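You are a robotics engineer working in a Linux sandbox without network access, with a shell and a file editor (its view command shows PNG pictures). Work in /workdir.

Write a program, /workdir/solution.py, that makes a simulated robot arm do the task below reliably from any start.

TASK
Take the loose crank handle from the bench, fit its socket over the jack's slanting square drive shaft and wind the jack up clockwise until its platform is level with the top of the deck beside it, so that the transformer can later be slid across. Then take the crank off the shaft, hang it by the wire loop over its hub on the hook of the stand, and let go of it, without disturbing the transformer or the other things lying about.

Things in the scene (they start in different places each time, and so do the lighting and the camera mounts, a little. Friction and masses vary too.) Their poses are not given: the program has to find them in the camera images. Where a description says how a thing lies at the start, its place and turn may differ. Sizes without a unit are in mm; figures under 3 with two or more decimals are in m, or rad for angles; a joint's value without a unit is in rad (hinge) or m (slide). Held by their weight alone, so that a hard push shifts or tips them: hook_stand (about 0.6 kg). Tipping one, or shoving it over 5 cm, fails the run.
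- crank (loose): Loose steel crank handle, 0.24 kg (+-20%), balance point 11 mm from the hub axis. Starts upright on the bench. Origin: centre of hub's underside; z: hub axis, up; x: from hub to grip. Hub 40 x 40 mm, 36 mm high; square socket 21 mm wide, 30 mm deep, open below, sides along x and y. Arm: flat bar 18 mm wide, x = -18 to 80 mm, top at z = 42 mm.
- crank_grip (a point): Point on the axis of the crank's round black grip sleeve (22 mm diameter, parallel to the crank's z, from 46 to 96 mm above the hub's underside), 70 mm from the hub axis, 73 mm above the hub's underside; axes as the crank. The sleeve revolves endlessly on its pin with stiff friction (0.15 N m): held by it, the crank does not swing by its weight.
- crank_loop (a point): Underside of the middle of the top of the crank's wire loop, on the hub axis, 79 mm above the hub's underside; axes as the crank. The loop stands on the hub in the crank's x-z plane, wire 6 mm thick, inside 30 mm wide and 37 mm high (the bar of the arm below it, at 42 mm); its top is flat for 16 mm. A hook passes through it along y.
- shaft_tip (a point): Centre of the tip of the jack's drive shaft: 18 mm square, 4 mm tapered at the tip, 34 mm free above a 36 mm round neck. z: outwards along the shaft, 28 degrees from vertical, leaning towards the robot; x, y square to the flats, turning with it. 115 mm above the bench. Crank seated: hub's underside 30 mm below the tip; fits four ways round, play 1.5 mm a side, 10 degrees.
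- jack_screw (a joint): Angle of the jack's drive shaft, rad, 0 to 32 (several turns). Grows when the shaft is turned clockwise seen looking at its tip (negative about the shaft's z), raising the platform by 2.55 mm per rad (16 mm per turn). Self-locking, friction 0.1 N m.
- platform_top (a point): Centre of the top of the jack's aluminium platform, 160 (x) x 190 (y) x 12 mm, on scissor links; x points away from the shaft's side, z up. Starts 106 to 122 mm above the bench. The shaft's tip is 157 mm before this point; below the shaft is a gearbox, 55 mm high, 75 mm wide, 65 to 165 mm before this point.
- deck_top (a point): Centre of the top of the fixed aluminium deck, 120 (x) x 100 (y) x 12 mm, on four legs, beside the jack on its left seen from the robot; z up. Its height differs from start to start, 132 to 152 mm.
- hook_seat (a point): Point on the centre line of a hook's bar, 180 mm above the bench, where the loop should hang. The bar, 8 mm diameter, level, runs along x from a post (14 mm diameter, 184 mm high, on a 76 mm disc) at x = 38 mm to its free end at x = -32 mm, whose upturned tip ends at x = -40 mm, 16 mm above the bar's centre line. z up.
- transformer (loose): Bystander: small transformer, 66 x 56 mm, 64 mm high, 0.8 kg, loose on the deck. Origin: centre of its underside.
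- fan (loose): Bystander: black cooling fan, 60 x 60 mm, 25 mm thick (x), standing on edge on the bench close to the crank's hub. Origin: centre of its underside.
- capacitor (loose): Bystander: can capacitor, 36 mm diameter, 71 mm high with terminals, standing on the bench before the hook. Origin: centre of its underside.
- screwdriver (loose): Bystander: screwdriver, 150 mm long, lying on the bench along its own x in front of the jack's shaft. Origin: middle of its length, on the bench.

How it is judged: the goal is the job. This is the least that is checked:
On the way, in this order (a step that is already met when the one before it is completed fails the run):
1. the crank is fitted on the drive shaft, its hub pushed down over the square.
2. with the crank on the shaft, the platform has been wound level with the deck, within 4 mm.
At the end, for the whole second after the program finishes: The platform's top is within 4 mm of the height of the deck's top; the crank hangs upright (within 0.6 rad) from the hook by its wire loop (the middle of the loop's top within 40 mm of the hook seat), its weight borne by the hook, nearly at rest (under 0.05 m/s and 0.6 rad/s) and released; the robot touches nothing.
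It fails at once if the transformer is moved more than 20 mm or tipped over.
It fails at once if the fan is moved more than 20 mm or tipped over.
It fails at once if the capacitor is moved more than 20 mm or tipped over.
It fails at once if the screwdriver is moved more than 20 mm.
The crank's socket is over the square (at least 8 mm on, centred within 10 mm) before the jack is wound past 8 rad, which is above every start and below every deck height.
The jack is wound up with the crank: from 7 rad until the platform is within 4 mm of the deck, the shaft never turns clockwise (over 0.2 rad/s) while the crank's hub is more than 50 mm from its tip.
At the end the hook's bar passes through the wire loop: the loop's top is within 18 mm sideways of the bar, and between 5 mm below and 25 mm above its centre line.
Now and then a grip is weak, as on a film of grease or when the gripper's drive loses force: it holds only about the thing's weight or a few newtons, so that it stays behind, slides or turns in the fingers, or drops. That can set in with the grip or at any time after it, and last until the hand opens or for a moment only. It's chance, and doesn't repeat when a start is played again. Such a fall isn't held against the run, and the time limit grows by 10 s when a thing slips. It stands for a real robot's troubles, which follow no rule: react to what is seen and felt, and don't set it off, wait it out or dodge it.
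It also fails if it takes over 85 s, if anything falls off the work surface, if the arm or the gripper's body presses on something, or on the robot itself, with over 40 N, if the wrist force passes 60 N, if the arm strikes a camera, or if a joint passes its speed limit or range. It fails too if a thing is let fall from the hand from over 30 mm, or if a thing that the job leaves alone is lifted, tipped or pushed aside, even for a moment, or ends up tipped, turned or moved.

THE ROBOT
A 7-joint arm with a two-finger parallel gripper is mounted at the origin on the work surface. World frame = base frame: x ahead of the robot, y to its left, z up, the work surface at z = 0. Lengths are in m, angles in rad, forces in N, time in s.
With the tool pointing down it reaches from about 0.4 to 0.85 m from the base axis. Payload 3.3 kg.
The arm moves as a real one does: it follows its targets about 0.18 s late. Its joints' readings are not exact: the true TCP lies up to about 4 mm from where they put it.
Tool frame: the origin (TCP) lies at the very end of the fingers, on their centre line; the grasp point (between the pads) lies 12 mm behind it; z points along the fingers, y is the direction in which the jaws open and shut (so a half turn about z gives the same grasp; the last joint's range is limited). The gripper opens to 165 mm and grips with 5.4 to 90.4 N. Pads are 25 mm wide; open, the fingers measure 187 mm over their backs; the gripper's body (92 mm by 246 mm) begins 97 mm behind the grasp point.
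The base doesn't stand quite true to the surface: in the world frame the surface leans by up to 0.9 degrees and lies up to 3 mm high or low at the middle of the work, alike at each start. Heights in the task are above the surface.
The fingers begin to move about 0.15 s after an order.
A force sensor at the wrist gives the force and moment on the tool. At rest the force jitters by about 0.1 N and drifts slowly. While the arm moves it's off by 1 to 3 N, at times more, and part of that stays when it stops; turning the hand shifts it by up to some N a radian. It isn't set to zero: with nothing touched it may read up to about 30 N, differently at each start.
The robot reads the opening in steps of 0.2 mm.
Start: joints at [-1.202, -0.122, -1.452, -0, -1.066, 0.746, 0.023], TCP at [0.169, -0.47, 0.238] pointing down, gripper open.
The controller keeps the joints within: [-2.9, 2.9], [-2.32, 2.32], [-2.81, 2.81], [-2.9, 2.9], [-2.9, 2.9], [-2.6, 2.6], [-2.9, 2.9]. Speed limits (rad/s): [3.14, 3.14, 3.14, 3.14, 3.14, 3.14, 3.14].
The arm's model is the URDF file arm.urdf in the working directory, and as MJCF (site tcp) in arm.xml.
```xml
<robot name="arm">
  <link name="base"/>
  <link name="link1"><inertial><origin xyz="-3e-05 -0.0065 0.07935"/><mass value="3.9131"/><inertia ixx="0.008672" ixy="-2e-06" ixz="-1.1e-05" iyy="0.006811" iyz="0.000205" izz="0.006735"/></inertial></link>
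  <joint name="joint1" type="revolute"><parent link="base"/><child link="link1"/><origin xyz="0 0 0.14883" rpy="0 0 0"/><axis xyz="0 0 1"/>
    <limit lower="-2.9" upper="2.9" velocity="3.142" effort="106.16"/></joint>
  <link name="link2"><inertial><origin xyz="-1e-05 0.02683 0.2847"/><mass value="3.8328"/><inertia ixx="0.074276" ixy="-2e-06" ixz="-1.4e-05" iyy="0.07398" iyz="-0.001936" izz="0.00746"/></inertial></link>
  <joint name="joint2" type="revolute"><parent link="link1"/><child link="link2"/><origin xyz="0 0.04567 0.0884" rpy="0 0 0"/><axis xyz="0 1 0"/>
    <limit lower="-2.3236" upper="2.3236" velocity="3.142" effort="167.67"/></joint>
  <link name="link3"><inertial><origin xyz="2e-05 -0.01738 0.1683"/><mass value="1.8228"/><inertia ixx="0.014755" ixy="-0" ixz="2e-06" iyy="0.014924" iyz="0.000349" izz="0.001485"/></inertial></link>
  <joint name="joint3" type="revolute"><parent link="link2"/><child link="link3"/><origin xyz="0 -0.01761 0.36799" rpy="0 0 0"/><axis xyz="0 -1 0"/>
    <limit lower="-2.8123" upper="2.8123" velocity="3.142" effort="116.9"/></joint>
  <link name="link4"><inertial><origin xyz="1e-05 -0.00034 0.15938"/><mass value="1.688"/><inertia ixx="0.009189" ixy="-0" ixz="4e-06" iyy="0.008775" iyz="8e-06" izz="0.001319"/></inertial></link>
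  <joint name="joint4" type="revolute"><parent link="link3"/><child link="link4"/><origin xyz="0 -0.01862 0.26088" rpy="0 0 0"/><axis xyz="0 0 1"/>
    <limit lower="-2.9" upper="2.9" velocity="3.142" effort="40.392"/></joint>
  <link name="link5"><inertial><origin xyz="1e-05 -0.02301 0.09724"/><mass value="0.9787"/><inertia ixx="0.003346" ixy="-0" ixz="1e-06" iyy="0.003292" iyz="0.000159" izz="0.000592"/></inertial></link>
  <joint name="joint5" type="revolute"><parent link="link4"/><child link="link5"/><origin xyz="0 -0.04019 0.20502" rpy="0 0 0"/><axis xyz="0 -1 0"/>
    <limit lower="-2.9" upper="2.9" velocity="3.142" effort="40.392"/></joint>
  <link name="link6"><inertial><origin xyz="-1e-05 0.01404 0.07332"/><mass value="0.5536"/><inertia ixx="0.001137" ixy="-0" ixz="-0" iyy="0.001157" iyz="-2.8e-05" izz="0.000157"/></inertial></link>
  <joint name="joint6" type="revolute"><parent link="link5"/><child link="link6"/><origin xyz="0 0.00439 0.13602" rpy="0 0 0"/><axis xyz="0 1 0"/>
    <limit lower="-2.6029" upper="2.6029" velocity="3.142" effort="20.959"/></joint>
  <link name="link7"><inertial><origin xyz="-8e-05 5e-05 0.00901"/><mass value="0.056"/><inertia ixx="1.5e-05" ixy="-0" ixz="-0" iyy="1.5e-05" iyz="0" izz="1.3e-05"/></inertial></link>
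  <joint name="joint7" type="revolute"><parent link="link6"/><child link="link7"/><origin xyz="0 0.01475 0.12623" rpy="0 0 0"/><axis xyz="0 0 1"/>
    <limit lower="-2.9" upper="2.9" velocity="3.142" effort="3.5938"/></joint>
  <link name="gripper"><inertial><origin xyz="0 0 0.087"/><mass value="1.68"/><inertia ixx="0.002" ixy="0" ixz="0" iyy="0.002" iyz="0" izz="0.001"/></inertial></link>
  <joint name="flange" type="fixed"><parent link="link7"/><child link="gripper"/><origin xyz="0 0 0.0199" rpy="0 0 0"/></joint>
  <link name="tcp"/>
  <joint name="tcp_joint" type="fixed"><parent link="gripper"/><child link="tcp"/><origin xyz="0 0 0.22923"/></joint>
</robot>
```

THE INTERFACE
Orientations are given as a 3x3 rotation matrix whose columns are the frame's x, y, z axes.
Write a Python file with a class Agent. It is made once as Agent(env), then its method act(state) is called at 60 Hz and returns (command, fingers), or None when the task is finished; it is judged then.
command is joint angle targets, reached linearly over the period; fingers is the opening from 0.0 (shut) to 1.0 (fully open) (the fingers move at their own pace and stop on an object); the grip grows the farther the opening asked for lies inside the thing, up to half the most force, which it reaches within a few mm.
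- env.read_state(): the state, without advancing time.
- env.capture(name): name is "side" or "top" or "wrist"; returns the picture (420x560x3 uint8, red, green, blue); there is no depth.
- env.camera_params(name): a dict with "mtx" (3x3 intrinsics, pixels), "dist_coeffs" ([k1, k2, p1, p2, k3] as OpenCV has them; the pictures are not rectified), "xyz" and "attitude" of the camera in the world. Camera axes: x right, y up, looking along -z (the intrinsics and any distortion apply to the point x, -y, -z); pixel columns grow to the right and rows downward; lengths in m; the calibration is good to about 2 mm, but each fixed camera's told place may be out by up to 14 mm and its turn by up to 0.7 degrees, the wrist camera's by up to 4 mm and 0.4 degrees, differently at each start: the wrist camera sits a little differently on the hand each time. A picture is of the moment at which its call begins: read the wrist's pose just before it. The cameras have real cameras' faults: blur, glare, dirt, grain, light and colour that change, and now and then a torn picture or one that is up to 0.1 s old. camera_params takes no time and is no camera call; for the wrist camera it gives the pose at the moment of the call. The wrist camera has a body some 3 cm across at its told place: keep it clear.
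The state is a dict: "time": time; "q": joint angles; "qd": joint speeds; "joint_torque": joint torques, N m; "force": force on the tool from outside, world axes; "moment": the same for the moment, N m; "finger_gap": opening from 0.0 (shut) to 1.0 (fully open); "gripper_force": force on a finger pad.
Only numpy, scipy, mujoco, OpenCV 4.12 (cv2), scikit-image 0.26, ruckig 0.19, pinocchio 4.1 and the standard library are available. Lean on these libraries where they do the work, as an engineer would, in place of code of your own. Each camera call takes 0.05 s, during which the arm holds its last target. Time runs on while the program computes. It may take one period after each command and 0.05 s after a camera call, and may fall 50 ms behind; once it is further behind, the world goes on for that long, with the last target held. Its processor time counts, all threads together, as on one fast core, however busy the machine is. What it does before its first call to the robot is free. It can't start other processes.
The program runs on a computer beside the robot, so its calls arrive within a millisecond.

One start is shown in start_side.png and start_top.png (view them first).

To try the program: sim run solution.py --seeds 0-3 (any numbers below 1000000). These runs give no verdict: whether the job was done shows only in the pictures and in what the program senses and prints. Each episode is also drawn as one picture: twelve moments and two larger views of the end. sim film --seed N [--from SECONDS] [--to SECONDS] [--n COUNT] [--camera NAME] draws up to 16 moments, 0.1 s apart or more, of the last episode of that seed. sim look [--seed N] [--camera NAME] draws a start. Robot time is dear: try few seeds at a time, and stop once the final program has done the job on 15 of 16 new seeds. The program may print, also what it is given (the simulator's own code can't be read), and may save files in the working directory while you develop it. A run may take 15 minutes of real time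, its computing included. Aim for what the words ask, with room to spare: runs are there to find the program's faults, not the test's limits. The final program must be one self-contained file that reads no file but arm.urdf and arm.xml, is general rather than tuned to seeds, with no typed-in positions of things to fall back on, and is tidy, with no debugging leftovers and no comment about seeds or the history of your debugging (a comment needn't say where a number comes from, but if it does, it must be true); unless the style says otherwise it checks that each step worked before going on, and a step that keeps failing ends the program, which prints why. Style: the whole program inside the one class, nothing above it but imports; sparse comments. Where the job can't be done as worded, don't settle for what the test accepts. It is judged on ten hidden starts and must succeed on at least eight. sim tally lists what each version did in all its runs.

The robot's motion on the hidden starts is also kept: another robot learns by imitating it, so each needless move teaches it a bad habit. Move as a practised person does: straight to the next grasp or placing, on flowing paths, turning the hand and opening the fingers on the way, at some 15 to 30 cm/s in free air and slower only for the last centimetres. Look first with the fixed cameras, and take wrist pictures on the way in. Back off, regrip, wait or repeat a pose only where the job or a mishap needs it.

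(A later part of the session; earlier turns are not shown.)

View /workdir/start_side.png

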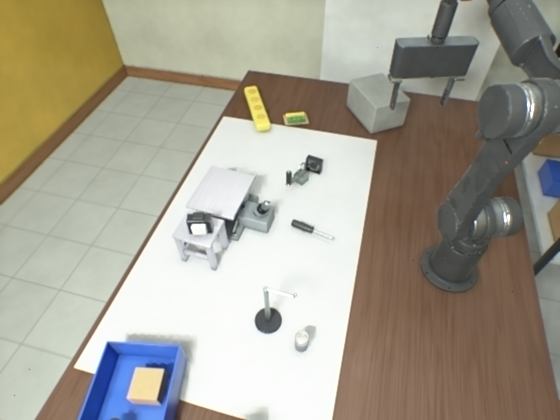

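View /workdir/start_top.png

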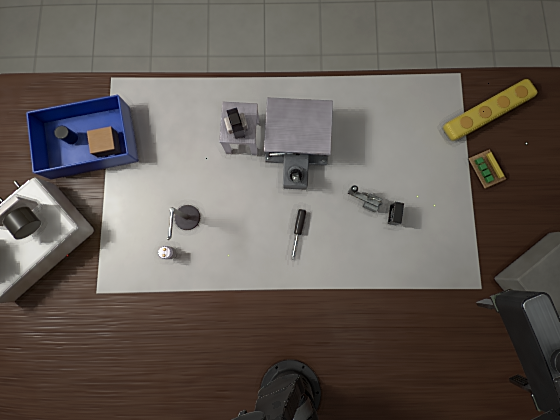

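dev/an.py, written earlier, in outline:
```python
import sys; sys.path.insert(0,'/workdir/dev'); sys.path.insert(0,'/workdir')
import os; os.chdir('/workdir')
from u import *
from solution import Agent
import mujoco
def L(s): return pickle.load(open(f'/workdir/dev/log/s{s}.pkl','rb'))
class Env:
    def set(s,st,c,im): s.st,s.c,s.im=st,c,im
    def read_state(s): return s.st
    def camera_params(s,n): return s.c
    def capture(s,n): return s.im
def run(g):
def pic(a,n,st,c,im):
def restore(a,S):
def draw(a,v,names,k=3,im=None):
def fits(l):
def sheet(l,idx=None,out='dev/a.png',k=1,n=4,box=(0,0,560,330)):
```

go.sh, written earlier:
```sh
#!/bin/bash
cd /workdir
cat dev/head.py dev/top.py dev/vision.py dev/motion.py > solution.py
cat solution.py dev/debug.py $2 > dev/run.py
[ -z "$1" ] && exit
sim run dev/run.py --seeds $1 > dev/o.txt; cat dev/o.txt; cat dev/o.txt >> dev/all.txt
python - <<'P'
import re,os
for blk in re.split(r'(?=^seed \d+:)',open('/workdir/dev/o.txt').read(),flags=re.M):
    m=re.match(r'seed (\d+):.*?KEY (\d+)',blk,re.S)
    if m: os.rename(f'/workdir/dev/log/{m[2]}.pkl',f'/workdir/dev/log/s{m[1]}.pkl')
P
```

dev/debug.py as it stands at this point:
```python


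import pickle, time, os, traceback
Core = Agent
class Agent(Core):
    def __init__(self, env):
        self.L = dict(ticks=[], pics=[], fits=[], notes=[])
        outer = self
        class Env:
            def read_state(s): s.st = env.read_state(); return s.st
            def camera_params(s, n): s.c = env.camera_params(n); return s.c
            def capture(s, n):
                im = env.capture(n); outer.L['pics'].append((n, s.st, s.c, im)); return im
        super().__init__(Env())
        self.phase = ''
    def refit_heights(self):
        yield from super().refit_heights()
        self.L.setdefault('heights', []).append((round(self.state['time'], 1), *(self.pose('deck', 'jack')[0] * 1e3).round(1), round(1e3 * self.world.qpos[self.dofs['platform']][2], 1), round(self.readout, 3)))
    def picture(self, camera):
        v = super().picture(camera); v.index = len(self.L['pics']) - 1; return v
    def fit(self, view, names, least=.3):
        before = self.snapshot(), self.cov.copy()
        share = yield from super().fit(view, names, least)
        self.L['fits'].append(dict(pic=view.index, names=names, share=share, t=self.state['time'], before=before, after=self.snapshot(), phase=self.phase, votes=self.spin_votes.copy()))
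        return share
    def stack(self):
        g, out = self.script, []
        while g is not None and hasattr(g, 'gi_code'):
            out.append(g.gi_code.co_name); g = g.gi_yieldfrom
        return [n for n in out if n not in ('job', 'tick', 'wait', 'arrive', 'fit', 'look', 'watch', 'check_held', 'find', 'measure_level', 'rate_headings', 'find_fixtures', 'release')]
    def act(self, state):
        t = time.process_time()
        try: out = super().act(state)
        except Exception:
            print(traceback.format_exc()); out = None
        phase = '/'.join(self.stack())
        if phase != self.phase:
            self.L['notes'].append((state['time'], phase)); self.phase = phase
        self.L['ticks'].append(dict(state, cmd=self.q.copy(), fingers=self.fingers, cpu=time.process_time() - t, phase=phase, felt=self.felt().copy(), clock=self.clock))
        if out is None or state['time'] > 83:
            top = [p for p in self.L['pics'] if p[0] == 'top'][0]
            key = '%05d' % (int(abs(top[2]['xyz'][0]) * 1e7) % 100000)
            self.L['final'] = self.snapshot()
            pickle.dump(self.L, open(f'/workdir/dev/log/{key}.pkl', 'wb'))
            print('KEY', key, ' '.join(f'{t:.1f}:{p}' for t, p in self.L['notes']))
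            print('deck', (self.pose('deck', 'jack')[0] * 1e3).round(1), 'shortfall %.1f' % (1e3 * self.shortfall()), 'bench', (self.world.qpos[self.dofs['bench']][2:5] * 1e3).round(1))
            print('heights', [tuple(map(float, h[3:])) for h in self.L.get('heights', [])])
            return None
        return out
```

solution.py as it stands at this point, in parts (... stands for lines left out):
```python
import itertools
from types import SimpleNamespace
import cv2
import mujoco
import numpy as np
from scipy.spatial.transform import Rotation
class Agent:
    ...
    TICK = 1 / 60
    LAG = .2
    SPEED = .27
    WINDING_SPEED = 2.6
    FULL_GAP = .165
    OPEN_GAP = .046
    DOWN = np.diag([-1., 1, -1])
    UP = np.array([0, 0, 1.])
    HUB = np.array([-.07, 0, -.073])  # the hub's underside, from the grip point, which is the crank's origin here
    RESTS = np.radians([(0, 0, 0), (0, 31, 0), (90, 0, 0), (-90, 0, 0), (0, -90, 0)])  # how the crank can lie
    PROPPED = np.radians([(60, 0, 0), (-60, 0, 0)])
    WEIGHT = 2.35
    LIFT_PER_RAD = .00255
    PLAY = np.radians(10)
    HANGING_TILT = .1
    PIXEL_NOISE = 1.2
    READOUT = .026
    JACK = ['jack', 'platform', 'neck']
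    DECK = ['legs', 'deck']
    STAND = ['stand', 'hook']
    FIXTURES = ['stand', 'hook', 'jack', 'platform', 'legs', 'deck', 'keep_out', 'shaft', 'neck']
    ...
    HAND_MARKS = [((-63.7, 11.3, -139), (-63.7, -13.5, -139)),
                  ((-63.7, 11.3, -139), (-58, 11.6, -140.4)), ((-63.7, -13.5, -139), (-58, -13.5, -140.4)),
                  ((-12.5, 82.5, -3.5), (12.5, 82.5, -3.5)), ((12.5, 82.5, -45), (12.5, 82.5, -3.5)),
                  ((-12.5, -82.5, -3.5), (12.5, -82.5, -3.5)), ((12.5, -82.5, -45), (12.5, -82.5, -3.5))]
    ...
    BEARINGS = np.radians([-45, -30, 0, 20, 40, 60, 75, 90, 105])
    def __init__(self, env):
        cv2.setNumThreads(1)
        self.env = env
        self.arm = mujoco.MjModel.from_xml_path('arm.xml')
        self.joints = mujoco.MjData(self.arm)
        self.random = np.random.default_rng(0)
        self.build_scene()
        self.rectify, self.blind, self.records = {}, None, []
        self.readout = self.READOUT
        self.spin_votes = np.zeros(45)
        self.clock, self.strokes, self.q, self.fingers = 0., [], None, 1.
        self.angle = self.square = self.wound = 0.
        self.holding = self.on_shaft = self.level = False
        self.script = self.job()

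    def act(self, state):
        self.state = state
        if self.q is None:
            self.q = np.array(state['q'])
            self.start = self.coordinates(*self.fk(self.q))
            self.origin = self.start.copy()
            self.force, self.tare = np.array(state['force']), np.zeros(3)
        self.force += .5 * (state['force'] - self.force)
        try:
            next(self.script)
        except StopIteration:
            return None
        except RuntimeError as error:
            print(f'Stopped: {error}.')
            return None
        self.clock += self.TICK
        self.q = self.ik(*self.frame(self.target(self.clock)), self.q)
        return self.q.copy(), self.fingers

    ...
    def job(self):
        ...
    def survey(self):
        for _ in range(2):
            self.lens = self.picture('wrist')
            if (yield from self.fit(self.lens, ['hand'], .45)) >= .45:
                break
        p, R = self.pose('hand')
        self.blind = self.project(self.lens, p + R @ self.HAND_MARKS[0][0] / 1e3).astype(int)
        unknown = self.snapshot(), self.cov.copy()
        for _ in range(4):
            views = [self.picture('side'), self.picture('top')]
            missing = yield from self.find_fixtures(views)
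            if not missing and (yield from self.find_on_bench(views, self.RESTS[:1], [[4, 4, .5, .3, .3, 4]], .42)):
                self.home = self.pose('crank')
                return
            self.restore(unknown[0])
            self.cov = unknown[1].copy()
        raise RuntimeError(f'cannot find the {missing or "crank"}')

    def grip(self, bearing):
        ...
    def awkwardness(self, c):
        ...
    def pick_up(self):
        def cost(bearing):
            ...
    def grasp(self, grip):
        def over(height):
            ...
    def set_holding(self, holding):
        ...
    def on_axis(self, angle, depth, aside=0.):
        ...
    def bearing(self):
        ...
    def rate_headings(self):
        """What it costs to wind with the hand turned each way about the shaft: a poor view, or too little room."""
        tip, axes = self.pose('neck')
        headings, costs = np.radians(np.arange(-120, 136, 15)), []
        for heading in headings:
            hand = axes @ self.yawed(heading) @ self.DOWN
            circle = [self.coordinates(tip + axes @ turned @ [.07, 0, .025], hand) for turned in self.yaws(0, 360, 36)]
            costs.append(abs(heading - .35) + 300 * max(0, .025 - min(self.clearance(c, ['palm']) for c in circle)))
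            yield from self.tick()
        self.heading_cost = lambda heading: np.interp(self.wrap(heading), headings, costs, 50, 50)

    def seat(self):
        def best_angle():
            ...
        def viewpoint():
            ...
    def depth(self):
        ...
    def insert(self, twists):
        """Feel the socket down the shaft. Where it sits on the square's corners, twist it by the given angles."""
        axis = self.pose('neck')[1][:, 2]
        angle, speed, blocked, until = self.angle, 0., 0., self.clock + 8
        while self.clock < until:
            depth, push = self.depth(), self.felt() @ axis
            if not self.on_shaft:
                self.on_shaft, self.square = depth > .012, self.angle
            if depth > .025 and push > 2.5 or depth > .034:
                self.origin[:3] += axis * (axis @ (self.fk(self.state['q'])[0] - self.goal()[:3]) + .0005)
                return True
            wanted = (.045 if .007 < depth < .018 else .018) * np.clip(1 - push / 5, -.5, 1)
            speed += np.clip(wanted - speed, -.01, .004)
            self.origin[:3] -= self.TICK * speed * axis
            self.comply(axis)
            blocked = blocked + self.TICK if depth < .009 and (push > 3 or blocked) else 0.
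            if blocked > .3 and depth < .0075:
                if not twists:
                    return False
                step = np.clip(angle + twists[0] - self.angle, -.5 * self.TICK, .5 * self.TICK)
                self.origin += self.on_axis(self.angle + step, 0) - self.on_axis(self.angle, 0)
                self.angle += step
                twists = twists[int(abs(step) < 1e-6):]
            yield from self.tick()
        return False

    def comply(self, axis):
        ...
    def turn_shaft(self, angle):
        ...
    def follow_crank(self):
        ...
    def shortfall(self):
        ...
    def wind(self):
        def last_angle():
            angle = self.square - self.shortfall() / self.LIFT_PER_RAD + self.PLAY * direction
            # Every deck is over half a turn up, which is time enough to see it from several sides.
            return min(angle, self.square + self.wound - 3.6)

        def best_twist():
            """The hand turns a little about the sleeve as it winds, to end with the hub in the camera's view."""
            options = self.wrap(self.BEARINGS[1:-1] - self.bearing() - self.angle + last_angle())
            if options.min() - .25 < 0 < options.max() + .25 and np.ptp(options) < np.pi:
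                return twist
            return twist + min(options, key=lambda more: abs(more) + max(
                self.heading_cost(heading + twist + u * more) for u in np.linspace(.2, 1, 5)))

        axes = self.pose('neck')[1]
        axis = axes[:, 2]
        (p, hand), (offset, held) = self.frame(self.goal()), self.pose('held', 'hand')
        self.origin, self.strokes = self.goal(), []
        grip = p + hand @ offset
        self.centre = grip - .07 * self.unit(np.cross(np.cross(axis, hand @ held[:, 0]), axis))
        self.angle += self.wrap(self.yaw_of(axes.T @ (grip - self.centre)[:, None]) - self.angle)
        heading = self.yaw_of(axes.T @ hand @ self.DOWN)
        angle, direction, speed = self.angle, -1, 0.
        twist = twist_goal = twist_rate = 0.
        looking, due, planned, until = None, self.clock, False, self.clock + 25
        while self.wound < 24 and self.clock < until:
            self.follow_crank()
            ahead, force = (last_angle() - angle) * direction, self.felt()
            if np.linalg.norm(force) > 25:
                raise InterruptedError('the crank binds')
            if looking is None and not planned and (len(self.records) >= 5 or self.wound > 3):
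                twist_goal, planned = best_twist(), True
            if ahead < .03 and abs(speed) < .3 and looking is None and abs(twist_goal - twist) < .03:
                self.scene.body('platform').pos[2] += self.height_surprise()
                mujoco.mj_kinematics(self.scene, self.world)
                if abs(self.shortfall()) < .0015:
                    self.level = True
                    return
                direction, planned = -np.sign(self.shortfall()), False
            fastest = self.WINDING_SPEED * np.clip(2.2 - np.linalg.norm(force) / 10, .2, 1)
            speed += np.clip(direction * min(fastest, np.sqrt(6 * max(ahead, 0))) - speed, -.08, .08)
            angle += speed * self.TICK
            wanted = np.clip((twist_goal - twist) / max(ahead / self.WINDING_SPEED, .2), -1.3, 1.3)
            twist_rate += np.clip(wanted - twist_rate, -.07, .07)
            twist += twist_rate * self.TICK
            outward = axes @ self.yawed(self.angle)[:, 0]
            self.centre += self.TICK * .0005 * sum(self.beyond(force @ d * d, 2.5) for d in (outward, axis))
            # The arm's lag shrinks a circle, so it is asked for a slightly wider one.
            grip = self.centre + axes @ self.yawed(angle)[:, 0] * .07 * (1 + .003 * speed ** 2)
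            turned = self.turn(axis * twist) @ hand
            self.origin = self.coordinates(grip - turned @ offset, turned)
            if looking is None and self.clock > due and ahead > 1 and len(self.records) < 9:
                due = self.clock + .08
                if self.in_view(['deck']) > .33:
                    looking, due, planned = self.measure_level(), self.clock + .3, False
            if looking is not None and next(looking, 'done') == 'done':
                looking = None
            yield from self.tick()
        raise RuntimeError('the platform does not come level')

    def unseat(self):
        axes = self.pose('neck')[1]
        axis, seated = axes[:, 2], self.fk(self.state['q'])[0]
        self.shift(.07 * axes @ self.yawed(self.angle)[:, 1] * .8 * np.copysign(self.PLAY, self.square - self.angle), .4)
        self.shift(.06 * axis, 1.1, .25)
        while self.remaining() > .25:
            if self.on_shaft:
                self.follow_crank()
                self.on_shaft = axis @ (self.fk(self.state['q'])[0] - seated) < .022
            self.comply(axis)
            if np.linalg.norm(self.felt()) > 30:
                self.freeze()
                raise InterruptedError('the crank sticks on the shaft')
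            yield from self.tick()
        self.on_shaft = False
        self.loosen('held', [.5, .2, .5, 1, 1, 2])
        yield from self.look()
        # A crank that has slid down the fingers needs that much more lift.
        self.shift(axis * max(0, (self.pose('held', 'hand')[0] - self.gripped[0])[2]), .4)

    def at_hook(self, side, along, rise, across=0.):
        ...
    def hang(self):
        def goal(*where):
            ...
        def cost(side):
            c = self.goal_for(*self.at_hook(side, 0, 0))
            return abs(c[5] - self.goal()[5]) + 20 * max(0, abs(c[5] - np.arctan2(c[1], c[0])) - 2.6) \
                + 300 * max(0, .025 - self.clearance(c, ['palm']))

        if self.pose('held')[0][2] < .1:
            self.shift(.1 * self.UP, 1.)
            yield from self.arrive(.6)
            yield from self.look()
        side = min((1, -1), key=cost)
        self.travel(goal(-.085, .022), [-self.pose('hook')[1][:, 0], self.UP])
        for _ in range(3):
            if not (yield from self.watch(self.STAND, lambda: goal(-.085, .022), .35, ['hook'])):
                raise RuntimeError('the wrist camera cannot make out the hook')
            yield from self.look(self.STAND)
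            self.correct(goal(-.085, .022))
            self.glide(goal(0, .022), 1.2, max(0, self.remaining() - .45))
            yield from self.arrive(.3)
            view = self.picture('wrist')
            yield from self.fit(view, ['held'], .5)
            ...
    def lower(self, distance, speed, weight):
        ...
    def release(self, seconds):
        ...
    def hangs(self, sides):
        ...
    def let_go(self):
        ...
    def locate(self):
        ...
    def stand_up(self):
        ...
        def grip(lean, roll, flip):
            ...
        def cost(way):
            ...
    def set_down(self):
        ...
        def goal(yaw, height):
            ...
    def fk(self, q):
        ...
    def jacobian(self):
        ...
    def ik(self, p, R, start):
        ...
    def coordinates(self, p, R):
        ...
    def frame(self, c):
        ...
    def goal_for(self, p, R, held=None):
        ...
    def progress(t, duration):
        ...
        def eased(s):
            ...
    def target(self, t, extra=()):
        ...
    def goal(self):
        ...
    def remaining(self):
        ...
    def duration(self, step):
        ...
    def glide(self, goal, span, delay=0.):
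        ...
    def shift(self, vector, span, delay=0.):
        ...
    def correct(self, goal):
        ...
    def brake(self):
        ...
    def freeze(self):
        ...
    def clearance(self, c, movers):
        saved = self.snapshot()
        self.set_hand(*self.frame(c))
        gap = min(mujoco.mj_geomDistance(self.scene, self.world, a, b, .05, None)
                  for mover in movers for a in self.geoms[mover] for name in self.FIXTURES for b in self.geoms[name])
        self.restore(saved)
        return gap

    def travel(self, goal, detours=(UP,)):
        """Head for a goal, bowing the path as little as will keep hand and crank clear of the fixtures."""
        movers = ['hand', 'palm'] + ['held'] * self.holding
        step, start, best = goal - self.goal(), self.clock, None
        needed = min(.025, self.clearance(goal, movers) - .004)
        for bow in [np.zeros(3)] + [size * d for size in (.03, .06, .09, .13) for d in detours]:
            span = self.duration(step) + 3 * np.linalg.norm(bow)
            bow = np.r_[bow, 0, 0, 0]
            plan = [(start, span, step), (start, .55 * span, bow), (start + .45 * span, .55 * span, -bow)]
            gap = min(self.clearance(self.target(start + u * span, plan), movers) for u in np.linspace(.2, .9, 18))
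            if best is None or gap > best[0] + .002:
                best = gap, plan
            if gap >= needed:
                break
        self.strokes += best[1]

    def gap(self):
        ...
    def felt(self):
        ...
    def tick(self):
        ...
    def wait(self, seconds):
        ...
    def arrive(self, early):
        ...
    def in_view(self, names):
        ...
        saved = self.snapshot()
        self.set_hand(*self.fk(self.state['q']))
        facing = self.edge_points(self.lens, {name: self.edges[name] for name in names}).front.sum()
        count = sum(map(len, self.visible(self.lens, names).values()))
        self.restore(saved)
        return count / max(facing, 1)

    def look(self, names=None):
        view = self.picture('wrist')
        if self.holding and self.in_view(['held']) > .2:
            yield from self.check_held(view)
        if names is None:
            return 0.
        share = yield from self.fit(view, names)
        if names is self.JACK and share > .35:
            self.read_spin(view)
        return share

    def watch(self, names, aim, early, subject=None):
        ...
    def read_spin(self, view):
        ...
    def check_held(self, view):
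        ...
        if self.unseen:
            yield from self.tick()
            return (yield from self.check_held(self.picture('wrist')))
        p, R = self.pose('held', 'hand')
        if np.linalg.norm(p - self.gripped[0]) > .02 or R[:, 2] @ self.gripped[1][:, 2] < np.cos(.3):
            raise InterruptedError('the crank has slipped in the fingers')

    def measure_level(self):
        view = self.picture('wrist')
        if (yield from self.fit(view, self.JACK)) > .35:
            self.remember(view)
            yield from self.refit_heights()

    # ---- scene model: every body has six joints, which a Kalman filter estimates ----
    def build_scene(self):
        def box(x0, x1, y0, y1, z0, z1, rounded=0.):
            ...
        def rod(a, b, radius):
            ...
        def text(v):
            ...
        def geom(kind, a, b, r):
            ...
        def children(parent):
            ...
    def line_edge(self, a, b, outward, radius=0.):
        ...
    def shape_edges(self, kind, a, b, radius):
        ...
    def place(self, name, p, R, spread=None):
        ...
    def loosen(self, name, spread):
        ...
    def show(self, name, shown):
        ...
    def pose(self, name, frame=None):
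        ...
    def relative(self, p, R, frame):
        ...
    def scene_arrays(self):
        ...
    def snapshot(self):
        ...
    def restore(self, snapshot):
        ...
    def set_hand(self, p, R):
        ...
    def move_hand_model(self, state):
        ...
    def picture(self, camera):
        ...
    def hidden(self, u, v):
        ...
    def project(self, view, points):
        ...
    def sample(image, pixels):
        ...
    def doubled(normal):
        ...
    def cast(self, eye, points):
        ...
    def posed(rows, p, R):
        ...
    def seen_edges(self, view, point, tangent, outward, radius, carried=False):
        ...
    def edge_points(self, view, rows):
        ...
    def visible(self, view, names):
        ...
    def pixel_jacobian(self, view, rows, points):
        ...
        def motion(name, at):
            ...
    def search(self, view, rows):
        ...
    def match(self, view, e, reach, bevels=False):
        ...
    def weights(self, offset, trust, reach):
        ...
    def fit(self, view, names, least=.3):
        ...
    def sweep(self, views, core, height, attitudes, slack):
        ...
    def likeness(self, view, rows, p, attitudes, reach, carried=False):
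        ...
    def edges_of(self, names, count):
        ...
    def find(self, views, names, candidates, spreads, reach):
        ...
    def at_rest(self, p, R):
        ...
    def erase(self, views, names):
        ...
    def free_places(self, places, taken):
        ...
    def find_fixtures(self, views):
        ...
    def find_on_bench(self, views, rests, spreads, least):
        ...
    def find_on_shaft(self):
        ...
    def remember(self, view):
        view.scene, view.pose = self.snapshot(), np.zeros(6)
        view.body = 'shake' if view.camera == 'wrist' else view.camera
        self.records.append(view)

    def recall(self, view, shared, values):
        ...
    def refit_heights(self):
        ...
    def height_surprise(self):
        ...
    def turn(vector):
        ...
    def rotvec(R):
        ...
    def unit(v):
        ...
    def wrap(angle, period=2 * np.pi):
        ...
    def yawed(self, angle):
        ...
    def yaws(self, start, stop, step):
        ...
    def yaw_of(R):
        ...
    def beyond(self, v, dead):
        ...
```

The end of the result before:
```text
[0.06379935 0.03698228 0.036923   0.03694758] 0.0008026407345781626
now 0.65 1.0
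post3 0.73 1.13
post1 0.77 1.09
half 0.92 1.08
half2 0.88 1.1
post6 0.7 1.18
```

```bash
cd /workdir/dev && cat > sub.py <<'E'
def sub(f,*pairs):
    s=open(f).read()
    for a,b in pairs:
        if isinstance(a,tuple): i=s.index(a[0]); a=s[i:s.index(a[1],i)]
        assert a in s,a
        s=s.replace(a,b)
    open(f,'w').write(s)
E
python - <<'E'
from sub import sub
sub('top.py',
("self.clock += self.TICK\n","self.clock, self.lead = self.clock + self.TICK + self.lead, 0.\n"),
("self.clock, self.strokes, self.q, self.fingers = 0., [], None, 1.","self.clock, self.lead, self.strokes, self.q, self.fingers = 0., 0., [], None, 1."),
("    LAG = .2\n","    LAG = .2\n    EXPOSURE = .05\n"))
sub('motion.py',
("""    def look(self, names=None):
        view = self.picture('wrist')
""",'''    def snap(self):
        """A picture on the move. The target stands still meanwhile, so it is led a little before and after."""
        self.lead = self.EXPOSURE / 2
        yield from self.tick()
        self.lead = self.EXPOSURE / 2
        return self.picture('wrist')

    def look(self, names=None):
        view = yield from self.snap()
'''),
("""            yield from self.tick()
            return (yield from self.check_held(self.picture('wrist')))""","""            return (yield from self.check_held((yield from self.snap())))"""),
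("""    def measure_level(self):
        view = self.picture('wrist')""","""    def measure_level(self):
        view = yield from self.snap()"""),
(("        for bow in [np.zeros(3)]","            gap = min(self.clearance(self.target"),'''        for bow in [np.zeros(3)] + [size * d for size in (.03, .06, .09, .13) for d in detours]:
            plan, span = self.bowed(step, np.r_[bow, 0, 0, 0])
'''),
("    def travel(self, goal",'''    def bowed(self, step, bow):
        """Strokes for a step whose path bulges out and back, slow enough to keep to the travelling speed."""
        span = self.duration(step)
        while True:
            plan = [(0, span, step), (0, .55 * span, bow), (.45 * span, .55 * span, -bow)]
            path = [sum(d[:3] * self.progress(t - start, length) for start, length, d in plan)
                    for t in np.linspace(0, span, 13)]
            if np.linalg.norm(np.diff(path, axis=0), axis=1).max() < 1.08 * self.SPEED * span / 12:
                return [(self.clock + start, length, d) for start, length, d in plan], span
            span *= 1.08

    def travel(self, goal'''),
("step, start, best = goal - self.goal(), self.clock, None","step, best = goal - self.goal(), None"),
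("            gap = min(self.clearance(self.target(start + u * span, plan), movers) for u in np.linspace(.2, .9, 18))\n",
 "            gap = min(self.clearance(self.target(t, plan), movers) for t in self.clock + span * np.linspace(.2, .9, 18))\n"),
)
sub('job.py',
("            view = self.picture('wrist')\n            yield from self.fit(view, ['held'], .5)","            view = yield from self.snap()\n            yield from self.fit(view, ['held'], .5)"),
("        for _ in range(4):\n            views","        for least in (.42, .42, .38, .38):\n            views"),
("""            if not missing and (yield from self.find_on_bench(views, self.RESTS[:1], [[4, 4, .5, .3, .3, 4]], .42)):""",
 """            if not missing and (yield from self.find_on_bench(views, self.RESTS[:1], [[4, 4, .5, .3, .3, 4]], least)):"""),
("""        self.shift(.07 * axes @ self.yawed(self.angle)[:, 1] * .8 * np.copysign(self.PLAY, self.square - self.angle), .4)
        self.shift(.06 * axis, 1.1, .25)
        while self.remaining() > .25:""","""        # Turning back into the play takes the load off the square's flats.
        self.shift(.056 * np.copysign(self.PLAY, self.square - self.angle) * axes @ self.yawed(self.angle)[:, 1], .4)
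        self.shift(.08 * axis, 1.25, .2)
        while self.remaining() > .42:"""),
(("            if looking is None and self.clock > due","            yield from self.tick()\n        raise RuntimeError('the platform"),""),
("""            ahead, force = (last_angle() - angle) * direction, self.felt()
""","""            if looking is None and self.clock > due and ahead > 1 and len(self.records) < 9:
                due = self.clock + .08
                if self.in_view(['deck']) > .33:
                    looking, due, planned = self.measure_level(), self.clock + .35, False
            if looking is not None and next(looking, 'done') == 'done':
                looking = None
            ahead, force, period = (last_angle() - angle) * direction, self.felt(), self.TICK + self.lead
"""),
("angle, direction, speed = self.angle, -1, 0.","angle, direction, speed, ahead = self.angle, -1, 0., np.inf"),
("            angle += speed * self.TICK\n","            angle += speed * period\n"),
("twist += twist_rate * self.TICK","twist += twist_rate * period"),
("""                self.scene.body('platform').pos[2] += self.height_surprise()
""","""                if sum(view.deck_edges for view in self.records[2:]) < 30:
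                    raise RuntimeError('the wrist camera cannot make out the deck')
                self.scene.body('platform').pos[2] += self.height_surprise()
"""),
)
sub('vision.py',("view.scene, view.pose = self.snapshot(), np.zeros(6)","view.scene, view.pose, view.deck_edges = self.snapshot(), np.zeros(6), 0"))
sub('debug.py',("'check_held', 'find',","'check_held', 'snap', 'find',"))
E
./go.sh; cd ..; awk 'length>120{print FILENAME":"FNR": "length": "$0}' solution.py; python -m pyflakes solution.py 2>/dev/null; python - <<'E'
import re
s=open('/workdir/solution.py').read()
for n in re.findall(r'def (\w+)',s)+re.findall(r'^    ([A-Z_]+) =',s,re.M):
    if len(re.findall(r'\b'+n+r'\b',s))<2: print('unused',n)
E
grep -n "wrap(.*,.*)" solution.py | head
```

```text
solution.py:938: 122:         self.scene.geom_pos[self.geoms['hand'], 1] = np.array([1, -1]) * (state['finger_gap'] * self.FULL_GAP / 2 + .0065)
solution.py:958: 121:             self.rectify[camera] = cv2.initUndistortRectifyMap(K, told['dist_coeffs'], None, K, (560, 420), cv2.CV_16SC2)
solution.py:1078: 121:             z = np.vstack([best, best[np.arange(count) % len(best)] + self.random.normal(size=(count, 6)) * step / size])
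solution.py:1154: 123:                             (shape[1] + 2 * margin, shape[0] + 2 * margin), flags=cv2.INTER_LINEAR | cv2.WARP_INVERSE_MAP))
solution.py:1243: 125:         scores = sum(self.likeness(view, bar, self.pose('stand')[0], self.pose('bench')[1] @ attitudes, 0) for view in views)
solution.py:1313: 125:                 pixels = e.pixel + np.einsum('nkj,gj->gnk', self.pixel_jacobian(view, rows, e.point)[..., shared[1:4]], grid)
unused __init__
unused act
199:        self.heading_cost = lambda heading: np.interp(self.wrap(heading), headings, costs, 50, 50)
290:        self.angle += self.wrap(self.yaw_of(self.pose('neck')[1].T @ arm[:, None]) - self.angle)
317:        self.angle += self.wrap(self.yaw_of(axes.T @ (grip - self.centre)[:, None]) - self.angle)
1372:    def wrap(angle, period=2 * np.pi):
```

```bash
cd /workdir/dev && python - <<'E'
from sub import sub
sub('job.py',
("""            # Every deck is over half a turn up, which is time enough to see it from several sides.
            return min(angle, self.square + self.wound - 3.6)
""","""            # Every deck is over half a turn up; until it has been seen well, the hand goes on round to see more.
            return min(angle, self.square + self.wound - (3.6 if deck_edges() > 60 else 7.5))

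        def deck_edges():
            return sum(view.deck_edges for view in self.records if view.camera == 'wrist')
"""),
("if sum(view.deck_edges for view in self.records[2:]) < 30:","if deck_edges() <= 60:"),
("self.in_view(['deck']) > .33:","self.in_view(['deck']) > (.33 if deck_edges() > 60 or self.wound < 3 else .2):"),
("ahead > 1 and len(self.records) < 9:","ahead > 1 and (len(self.records) < 9 or deck_edges() <= 60):"))
sub('vision.py',
("        self.scene.geom_pos[self.geoms['hand'], 1] = np.array([1, -1]) * (state['finger_gap'] * self.FULL_GAP / 2 + .0065)\n",
 "        finger = state['finger_gap'] * self.FULL_GAP / 2 + .0065\n        self.scene.geom_pos[self.geoms['hand'], 1] = finger, -finger\n"),
("            self.rectify[camera] = cv2.initUndistortRectifyMap(K, told['dist_coeffs'], None, K, (560, 420), cv2.CV_16SC2)\n",
 "            self.rectify[camera] = cv2.initUndistortRectifyMap(K, told['dist_coeffs'], None, K, image.shape[1::-1],\n                                                               cv2.CV_16SC2)\n"),
("            z = np.vstack([best, best[np.arange(count) % len(best)] + self.random.normal(size=(count, 6)) * step / size])\n",
 "            scatter = self.random.normal(size=(count, 6)) * step / size\n            z = np.vstack([best, best[np.arange(count) % len(best)] + scatter])\n"),
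("""                            (shape[1] + 2 * margin, shape[0] + 2 * margin), flags=cv2.INTER_LINEAR | cv2.WARP_INVERSE_MAP))""",
 """                            (shape[1] + 2 * margin, shape[0] + 2 * margin),
                            flags=cv2.INTER_LINEAR | cv2.WARP_INVERSE_MAP))"""),
("        scores = sum(self.likeness(view, bar, self.pose('stand')[0], self.pose('bench')[1] @ attitudes, 0) for view in views)\n",
 "        foot, bench = self.pose('stand')[0], self.pose('bench')[1]\n        scores = sum(self.likeness(view, bar, foot, bench @ attitudes, 0) for view in views)\n"),
("                pixels = e.pixel + np.einsum('nkj,gj->gnk', self.pixel_jacobian(view, rows, e.point)[..., shared[1:4]], grid)\n",
 "                J = self.pixel_jacobian(view, rows, e.point)[..., shared[1:4]]\n                pixels = e.pixel + np.einsum('nkj,gj->gnk', J, grid)\n"))
sub('geo.py',("""    def wrap(angle, period=2 * np.pi):
        return (angle + period / 2) % period - period / 2""","""    def wrap(angle):
        return (angle + np.pi) % (2 * np.pi) - np.pi"""))
E
cat > spin.py <<'E'


Plain = Agent
class Agent(Plain):
    """misreads the shaft's spin on purpose"""
    def read_spin(self, view):
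        super().read_spin(view)
        top = [p for p in self.L['pics'] if p[0] == 'top'][0]
        bias = [22, -25, 42][int(abs(top[2]['xyz'][0]) * 1e7) % 3]
        if self.in_view(['shaft']) > .6 and not any('insert' in n for t, n in self.L['notes']):
            self.place('shaft', np.zeros(3), self.pose('shaft', 'neck')[1] @ self.yawed(np.radians(bias)), [0] * 6)
            print('bias', bias)
E
cat touch.py spin.py > both.py; ./go.sh; awk 'length>120{print FILENAME":"FNR": "length": "$0}' ../solution.py; ./go.sh 13-15 dev/both.py | cut -c1-700
```

```text
seed 13: ran (44.18 s, 0.1 s of it while the program computed)
  peaks (forces smoothed over 0.04 s; joint_speed as a share of its limit): {'wrist_N': 10.97, 'joint_speed': 0.48}
  printed:
    bias 22
    bias 22
    TOUCH deck-platform -0.4 mm, slope 8.8 mrad
    KEY 49109 0.0:survey 0.5:survey/find_on_bench 0.5:pick_up/grasp 5.8:seat 9.4:seat/insert 12.2:seat 15.1:seat/insert 16.8:seat 16.9:wind 22.1:unseat 23.3:hang 27.8:hang/lower 28.2:hang 29.9:hang/hangs 30.5:probe 42.8:
    deck [ 98.5 172.3 145.2] shortfall 0.2 bench [-1.1  2.1  2.8]
    heights [(146.0, 2.4, 0.026), (145.5, 1.7, 0.026), (145.3, 1.2, 0.026), (145.1, 1.0, 0.025), (145.1, 0.9, 0.024), (145.0, 0.9, 0.023), (145.2, 0.9, 0.022)]
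seed 14: ran (44.07 s, 0.07 s of it while the program computed)
  peaks (forces smoothed over 0.04 s; joint_speed as a share of its limit): {'wrist_N': 10.32, 'joint_speed': 0.82}
  printed:
    bias 42
    bias 42
    bias 42
    TOUCH deck-platform -0.7 mm, slope 8.2 mrad
    KEY 06790 0.0:survey 0.4:survey/find_on_bench 0.5:pick_up/grasp 5.5:seat 9.2:seat/insert 12.2:seat 15.5:seat/insert 17.3:seat 17.4:wind 22.7:unseat 23.9:hang 27.8:hang/lower 28.3:hang 30.1:hang/hangs 30.3:probe 42.7:
    deck [120.2 167.6 146.9] shortfall 0.2 bench [-0.8  0.3 -2.3]
    heights [(155.2, 3.2, 0.027), (147.5, 3.3, 0.031), (147.3, 3.2, 0.033), (147.3, 3.1, 0.027), (147.0, 3.0, 0.026), (146.9, 2.9, 0.026), (146.9, 2.7, 0.028)]
seed 15: ran (41.88 s, 0.12 s of it while the program computed)
  peaks (forces smoothed over 0.04 s; joint_speed as a share of its limit): {'wrist_N': 11.46, 'joint_speed': 0.59}
  printed:
    bias -25
    bias -25
    bias -25
    bias -25
    TOUCH deck-platform -0.9 mm, slope 8.4 mrad
    KEY 25421 0.0:survey 0.4:survey/find_on_bench 0.5:pick_up/grasp 4.8:seat 7.6:seat/insert 10.3:seat 14.0:seat/insert 16.0:seat 16.1:wind 21.4:unseat 22.6:hang 26.2:hang/lower 26.5:hang 28.3:hang/hangs 28.5:probe 40.5:
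    deck [118.4 162.8 147.5] shortfall 0.1 bench [-2.   3.8  1.9]
    heights [(149.7, 3.4, 0.027), (147.4, 2.4, 0.03), (147.4, 2.3, 0.027), (147.1, 2.1, 0.029), (147.2, 2.2, 0.03), (147.3, 2.2, 0.027), (147.5, 2.3, 0.026)]
seed 13 drawn, picture: /workdir/pics/film_57_13.png
seed 14 drawn, picture: /workdir/pics/film_57_14.png
seed 15 drawn, picture: /workdir/pics/film_57_15.png
3 run
```

```bash
cd /workdir/dev && OPENBLAS_NUM_THREADS=1 python - <<'E'
from an import *
a=Agent(Env())
for s in (13,14,15):
    l=L(s); K=l['ticks']; qd=np.abs([k['qd'] for k in K]); 
    ph={}
    for k,v in zip(K,qd):
        if v.max()>ph.get(k['phase'],(0,))[0]: ph[k['phase']]=(round(float(v.max()),2),int(v.argmax()+1),round(k['time'],1))
    print(s,ph)
l=L(13); restore(a,l['final']); tip,ax=a.pose('neck')
for k in [k for k in l['ticks'] if 9.4<k['time']<12.4][::5]:
    p,R=a.fk(k['q']); print('%.2f'%k['time'],(ax.T@(p-tip)*1e3).round(1),'%.1f'%np.degrees(a.yaw_of(ax.T@R)),(ax.T@k['felt']).round(1),k['moment'].round(2))
fits(l)
im=np.full((900,1950,3),255,np.uint8)
for r,s in enumerate((13,14,15)):
    l=L(s); K=[k for k in l['ticks'] if 'probe' not in k['phase']]; t=np.array([k['time'] for k in K]); p=np.array([a.fk(k['q'])[0] for k in K])
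    v=np.linalg.norm(p[4:]-p[:-4],axis=1)/(t[4:]-t[:-4]); y0=280+300*r
    for g in (0,.1,.2,.3): cv2.line(im,(0,int(y0-g*700)),(1950,int(y0-g*700)),(200,200,200))
    cv2.polylines(im,[np.c_[t[2:-2]*62,y0-v*700].astype(np.int32)],0,(0,0,0),2)
    for j,(tt,n) in enumerate(l['notes']): cv2.putText(im,n.split('/')[-1],(int(tt*62),y0-230-14*(j%3)),0,.45,(200,0,0)); cv2.line(im,(int(tt*62),y0),(int(tt*62),y0-230),(255,180,180))
cv2.imwrite('dev/a.png',im)
E
```

View /workdir/dev/a.png

```text
13 {'survey': (0.0, 3, 0.4), 'survey/find_on_bench': (0.0, 6, 0.5), 'pick_up/grasp': (0.82, 1, 2.5), 'seat': (1.45, 7, 7.4), 'seat/insert': (0.55, 7, 11.5), 'wind': (0.66, 7, 21.4), 'unseat': (0.4, 7, 23.1), 'hang': (0.82, 1, 24.8), 'hang/lower': (0.05, 3, 27.8), 'hang/hangs': (0.15, 3, 29.9), 'probe': (0.65, 3, 33.3), '': (0.12, 3, 42.8)}
14 {'survey': (0.0, 6, 0.4), 'survey/find_on_bench': (0.0, 7, 0.5), 'pick_up/grasp': (0.87, 7, 2.2), 'seat': (2.55, 7, 8.1), 'seat/insert': (0.66, 7, 12.0), 'wind': (0.65, 7, 20.4), 'unseat': (0.19, 2, 23.6), 'hang': (1.64, 7, 25.6), 'hang/lower': (0.04, 7, 28.3), 'hang/hangs': (0.15, 3, 30.1), 'probe': (0.75, 3, 33.1), '': (0.12, 3, 42.7)}
15 {'survey': (0.0, 5, 0.4), 'survey/find_on_bench': (0.0, 6, 0.5), 'pick_up/grasp': (0.74, 1, 2.2), 'seat': (1.86, 7, 12.6), 'seat/insert': (0.59, 7, 15.2), 'wind': (0.59, 7, 20.1), 'unseat': (0.26, 7, 21.8), 'hang': (1.44, 7, 23.4), 'hang/lower': (0.07, 3, 26.2), 'hang/hangs': (0.19, 3, 28.3), 'probe': (1.06, 7, 29.8), '': (0.14, 3, 40.5)}
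9.42 [-4.8 70.7 61.3] 167.9 [0.1 0.1 0. ] [-0.01  0.9   0.44]
9.50 [-5.7 71.2 60.5] 168.0 [ 0.3 -0.2  0.1] [-0.03  0.88  0.43]
9.58 [-6.8 72.  59.4] 168.1 [ 0.2 -0.2  0.2] [-0.05  0.9   0.43]
9.67 [-7.  72.5 58.5] 168.1 [0.3 0.3 0.1] [-0.06  0.88  0.43]
9.75 [-6.9 72.3 57.3] 168.1 [0.6 0.2 0.6] [0.   0.9  0.47]
9.83 [-6.9 71.8 55.8] 168.1 [0.5 0.2 0.5] [-0.02  0.92  0.45]
9.92 [-6.9 71.3 54.3] 168.1 [0.5 0.1 0.2] [-0.03  0.89  0.46]
10.00 [-6.8 71.  52.9] 168.1 [0.2 0.2 0.6] [0.04 0.93 0.49]
10.08 [-6.4 71.2 51.9] 168.1 [-1.1  2.2  5.5] [0.32 1.27 0.53]
10.17 [-5.8 71.5 51.3] 168.1 [-1.3  3.   8.4] [0.31 1.33 0.52]
10.25 [-5.6 71.6 51.1] 168.1 [-1.4  2.9  9.1] [0.23 1.33 0.49]
10.33 [-5.6 71.6 51.1] 168.0 [-1.6  2.6  9. ] [0.22 1.32 0.47]
10.42 [-5.6 71.6 51.1] 168.0 [-1.4  2.7  9. ] [0.23 1.32 0.46]
10.50 [-6.  71.6 51.3] 168.7 [-0.6  1.8  8.3] [0.06 1.22 0.37]
10.58 [-7.5 71.3 51.7] 170.2 [-0.4  1.   6.8] [-0.03  1.08  0.35]
10.67 [-9.8 70.8 52. ] 172.3 [-0.2  0.3  4.6] [-0.07  1.    0.37]
10.75 [-12.5  70.1  52.3] 174.5 [0.2 0.7 2.9] [-0.09  0.91  0.42]
10.83 [-15.2  69.5  52.4] 176.9 [0.1 0.6 2.3] [-0.07  0.86  0.43]
10.92 [-18.   68.8  52.2] 179.2 [0.8 0.7 4.1] [-0.04  0.85  0.45]
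11.00 [-20.8  68.   51.9] -178.4 [-0.   0.9  5.1] [-0.01  0.83  0.49]
11.08 [-22.7  67.4  51.8] -176.9 [-0.2  1.6  6.4] [-0.06  0.8   0.47]
11.17 [-22.6  67.4  51.7] -177.1 [0.8 0.9 5.9] [-0.05  0.63  0.56]
11.25 [-21.9  67.8  51.5] -178.3 [1.7 1.5 6.6] [-0.16  0.48  0.57]
11.33 [-19.9  68.5  51.6] 179.8 [2.  0.2 5.6] [-0.42  0.52  0.4 ]
11.42 [-17.6  69.2  51.8] 177.6 [ 1.9 -0.4  4.6] [-0.21  0.64  0.44]
11.50 [-14.9  69.7  51.9] 175.1 [0.5 1.1 3.9] [-0.04  0.64  0.46]
11.58 [-12.3  70.2  51.9] 172.7 [0.4 1.2 4.3] [-0.05  0.76  0.53]
11.67 [-9.6 70.7 51.8] 170.4 [0.1 0.5 3.9] [0.01 0.77 0.55]
11.75 [-6.9 71.  51.8] 168.0 [0.2 2.  5.2] [0.07 0.75 0.58]
11.83 [-4.1 71.2 51.7] 165.6 [0.4 2.3 5.4] [0.15 0.72 0.59]
11.92 [-1.3 71.3 51.8] 163.2 [0.9 2.1 5.2] [0.16 0.7  0.64]
12.00 [ 1.6 71.3 51.8] 160.8 [0.8 1.9 4.3] [0.22 0.66 0.63]
12.08 [ 4.5 71.3 51.9] 158.5 [0.7 2.3 4.8] [0.31 0.61 0.68]
12.17 [ 7.3 71.1 51.9] 156.1 [1.4 3.2 5.1] [0.37 0.57 0.71]
12.25 [10.2 70.8 51.9] 153.8 [1.1 3.2 5.3] [0.38 0.53 0.7 ]
12.33 [12.1 70.5 51.9] 152.3 [1.2 2.8 5.1] [0.32 0.56 0.64]
0.08 survey #0 hand 0.65 [ 187.5 -546.1  443.3] yaw -160.3 
4.27 pick_up/grasp #3 crank 0.68 [474.5 335.1  75. ] yaw 43.3 
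4.70 pick_up/grasp #4 crank 0.61 [475.9 339.5  74.3] yaw 43.8 
6.32 seat #5 held 0.77 [  0.3   0.8 -20.2] tilt [0.1 0.1] b 74.0
7.47 seat #6 held 0.65 [  0.3   0.7 -20.8] tilt [ 0.  -0.1] b 73.9
7.50 seat #6 jack 0.64 [585.7  46.5 113.8] yaw -5.4 spin 0.0 votes 0.00
8.32 seat #7 held 0.72 [  0.4   0.8 -21.4] tilt [-0.  -0.1] b 74.1
8.35 seat #7 jack 0.75 [584.3  47.2 113.1] yaw 88.1 spin 94.0 votes 0.36
9.20 seat #8 held 0.73 [  0.4   0.9 -21.6] tilt [-0.1 -0.1] b 74.0
9.23 seat #8 jack 0.79 [583.8  47.3 113.1] yaw 88.2 spin 94.0 votes 1.03
13.40 seat #9 held 0.74 [  0.4   1.  -21.9] tilt [-0.1  0. ] b 75.2
13.43 seat #9 jack 0.76 [584.   47.4 113.2] yaw 88.2 spin 94.0 votes 0.21
14.03 seat #10 held 0.74 [  0.4   0.9 -22. ] tilt [-0.2 -0.1] b 75.4
14.07 seat #10 jack 0.74 [583.8  47.7 113.2] yaw 70.4 spin 74.0 votes 0.54
14.93 seat #11 held 0.80 [  0.4   0.9 -22.1] tilt [-0.2 -0.1] b 75.4
14.97 seat #11 jack 0.81 [583.6  47.9 113.3] yaw 68.6 spin 72.0 votes 1.19
16.85 seat #12 held 0.74 [  0.4   0.8 -22.1] tilt [-0.2  0.3] b 75.7
16.97 wind #13 jack 0.75 [583.6  48.1 113.6] yaw 68.6 spin 72.0 votes 0.00
17.33 wind #14 jack 0.62 [583.7  48.  113. ] yaw 67.5 spin 70.7 votes 0.00
17.70 wind #15 jack 0.60 [583.6  47.8 112.8] yaw 38.0 spin 39.9 votes 0.00
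18.07 wind #16 jack 0.94 [583.1  48.  112.9] yaw -10.0 spin -4.1 votes 0.00
19.37 wind #17 jack 0.61 [583.6  47.6 112.8] yaw 168.9 spin 175.0 votes 0.00
19.77 wind #18 jack 0.53 [583.9  48.1 113.2] yaw 115.6 spin 124.2 votes 0.00
20.18 wind #19 jack 0.58 [583.4  47.8 113.3] yaw 67.8 spin 71.1 votes 0.00
23.33 unseat #21 held 0.69 [  0.7   1.2 -22.3] tilt [-1.1 -0. ] b 37.7
25.77 hang #22 held 0.76 [  0.8   1.1 -22.2] tilt [-0.9  0. ] b 37.5
25.80 hang #22 stand 0.81 [ 420.  -247.2  177.9] yaw 16.7 
26.07 hang #23 held 0.76 [  0.9   1.2 -22.3] tilt [-0.7  0.1] b 37.4
26.10 hang #23 stand 0.77 [ 420.1 -247.   177.3] yaw 16.7 
27.12 hang #24 held 0.72 [  1.    1.2 -22.5] tilt [-0.8  0.1] b 37.2
27.15 hang #24 stand 0.67 [ 420.1 -247.4  177.1] yaw 16.8 
30.00 hang/hangs #25 crank 0.66 [ 400.6 -185.3  171.6] yaw 106.8 
30.17 hang/hangs #26 crank 0.69 [ 401.4 -186.1  175.4] yaw 107.0 
30.33 hang/hangs #27 crank 0.77 [ 403.2 -185.4  175.9] yaw 107.4 
30.50 hang/hangs #28 crank 0.75 [ 403.6 -185.3  176.6] yaw 107.3
```

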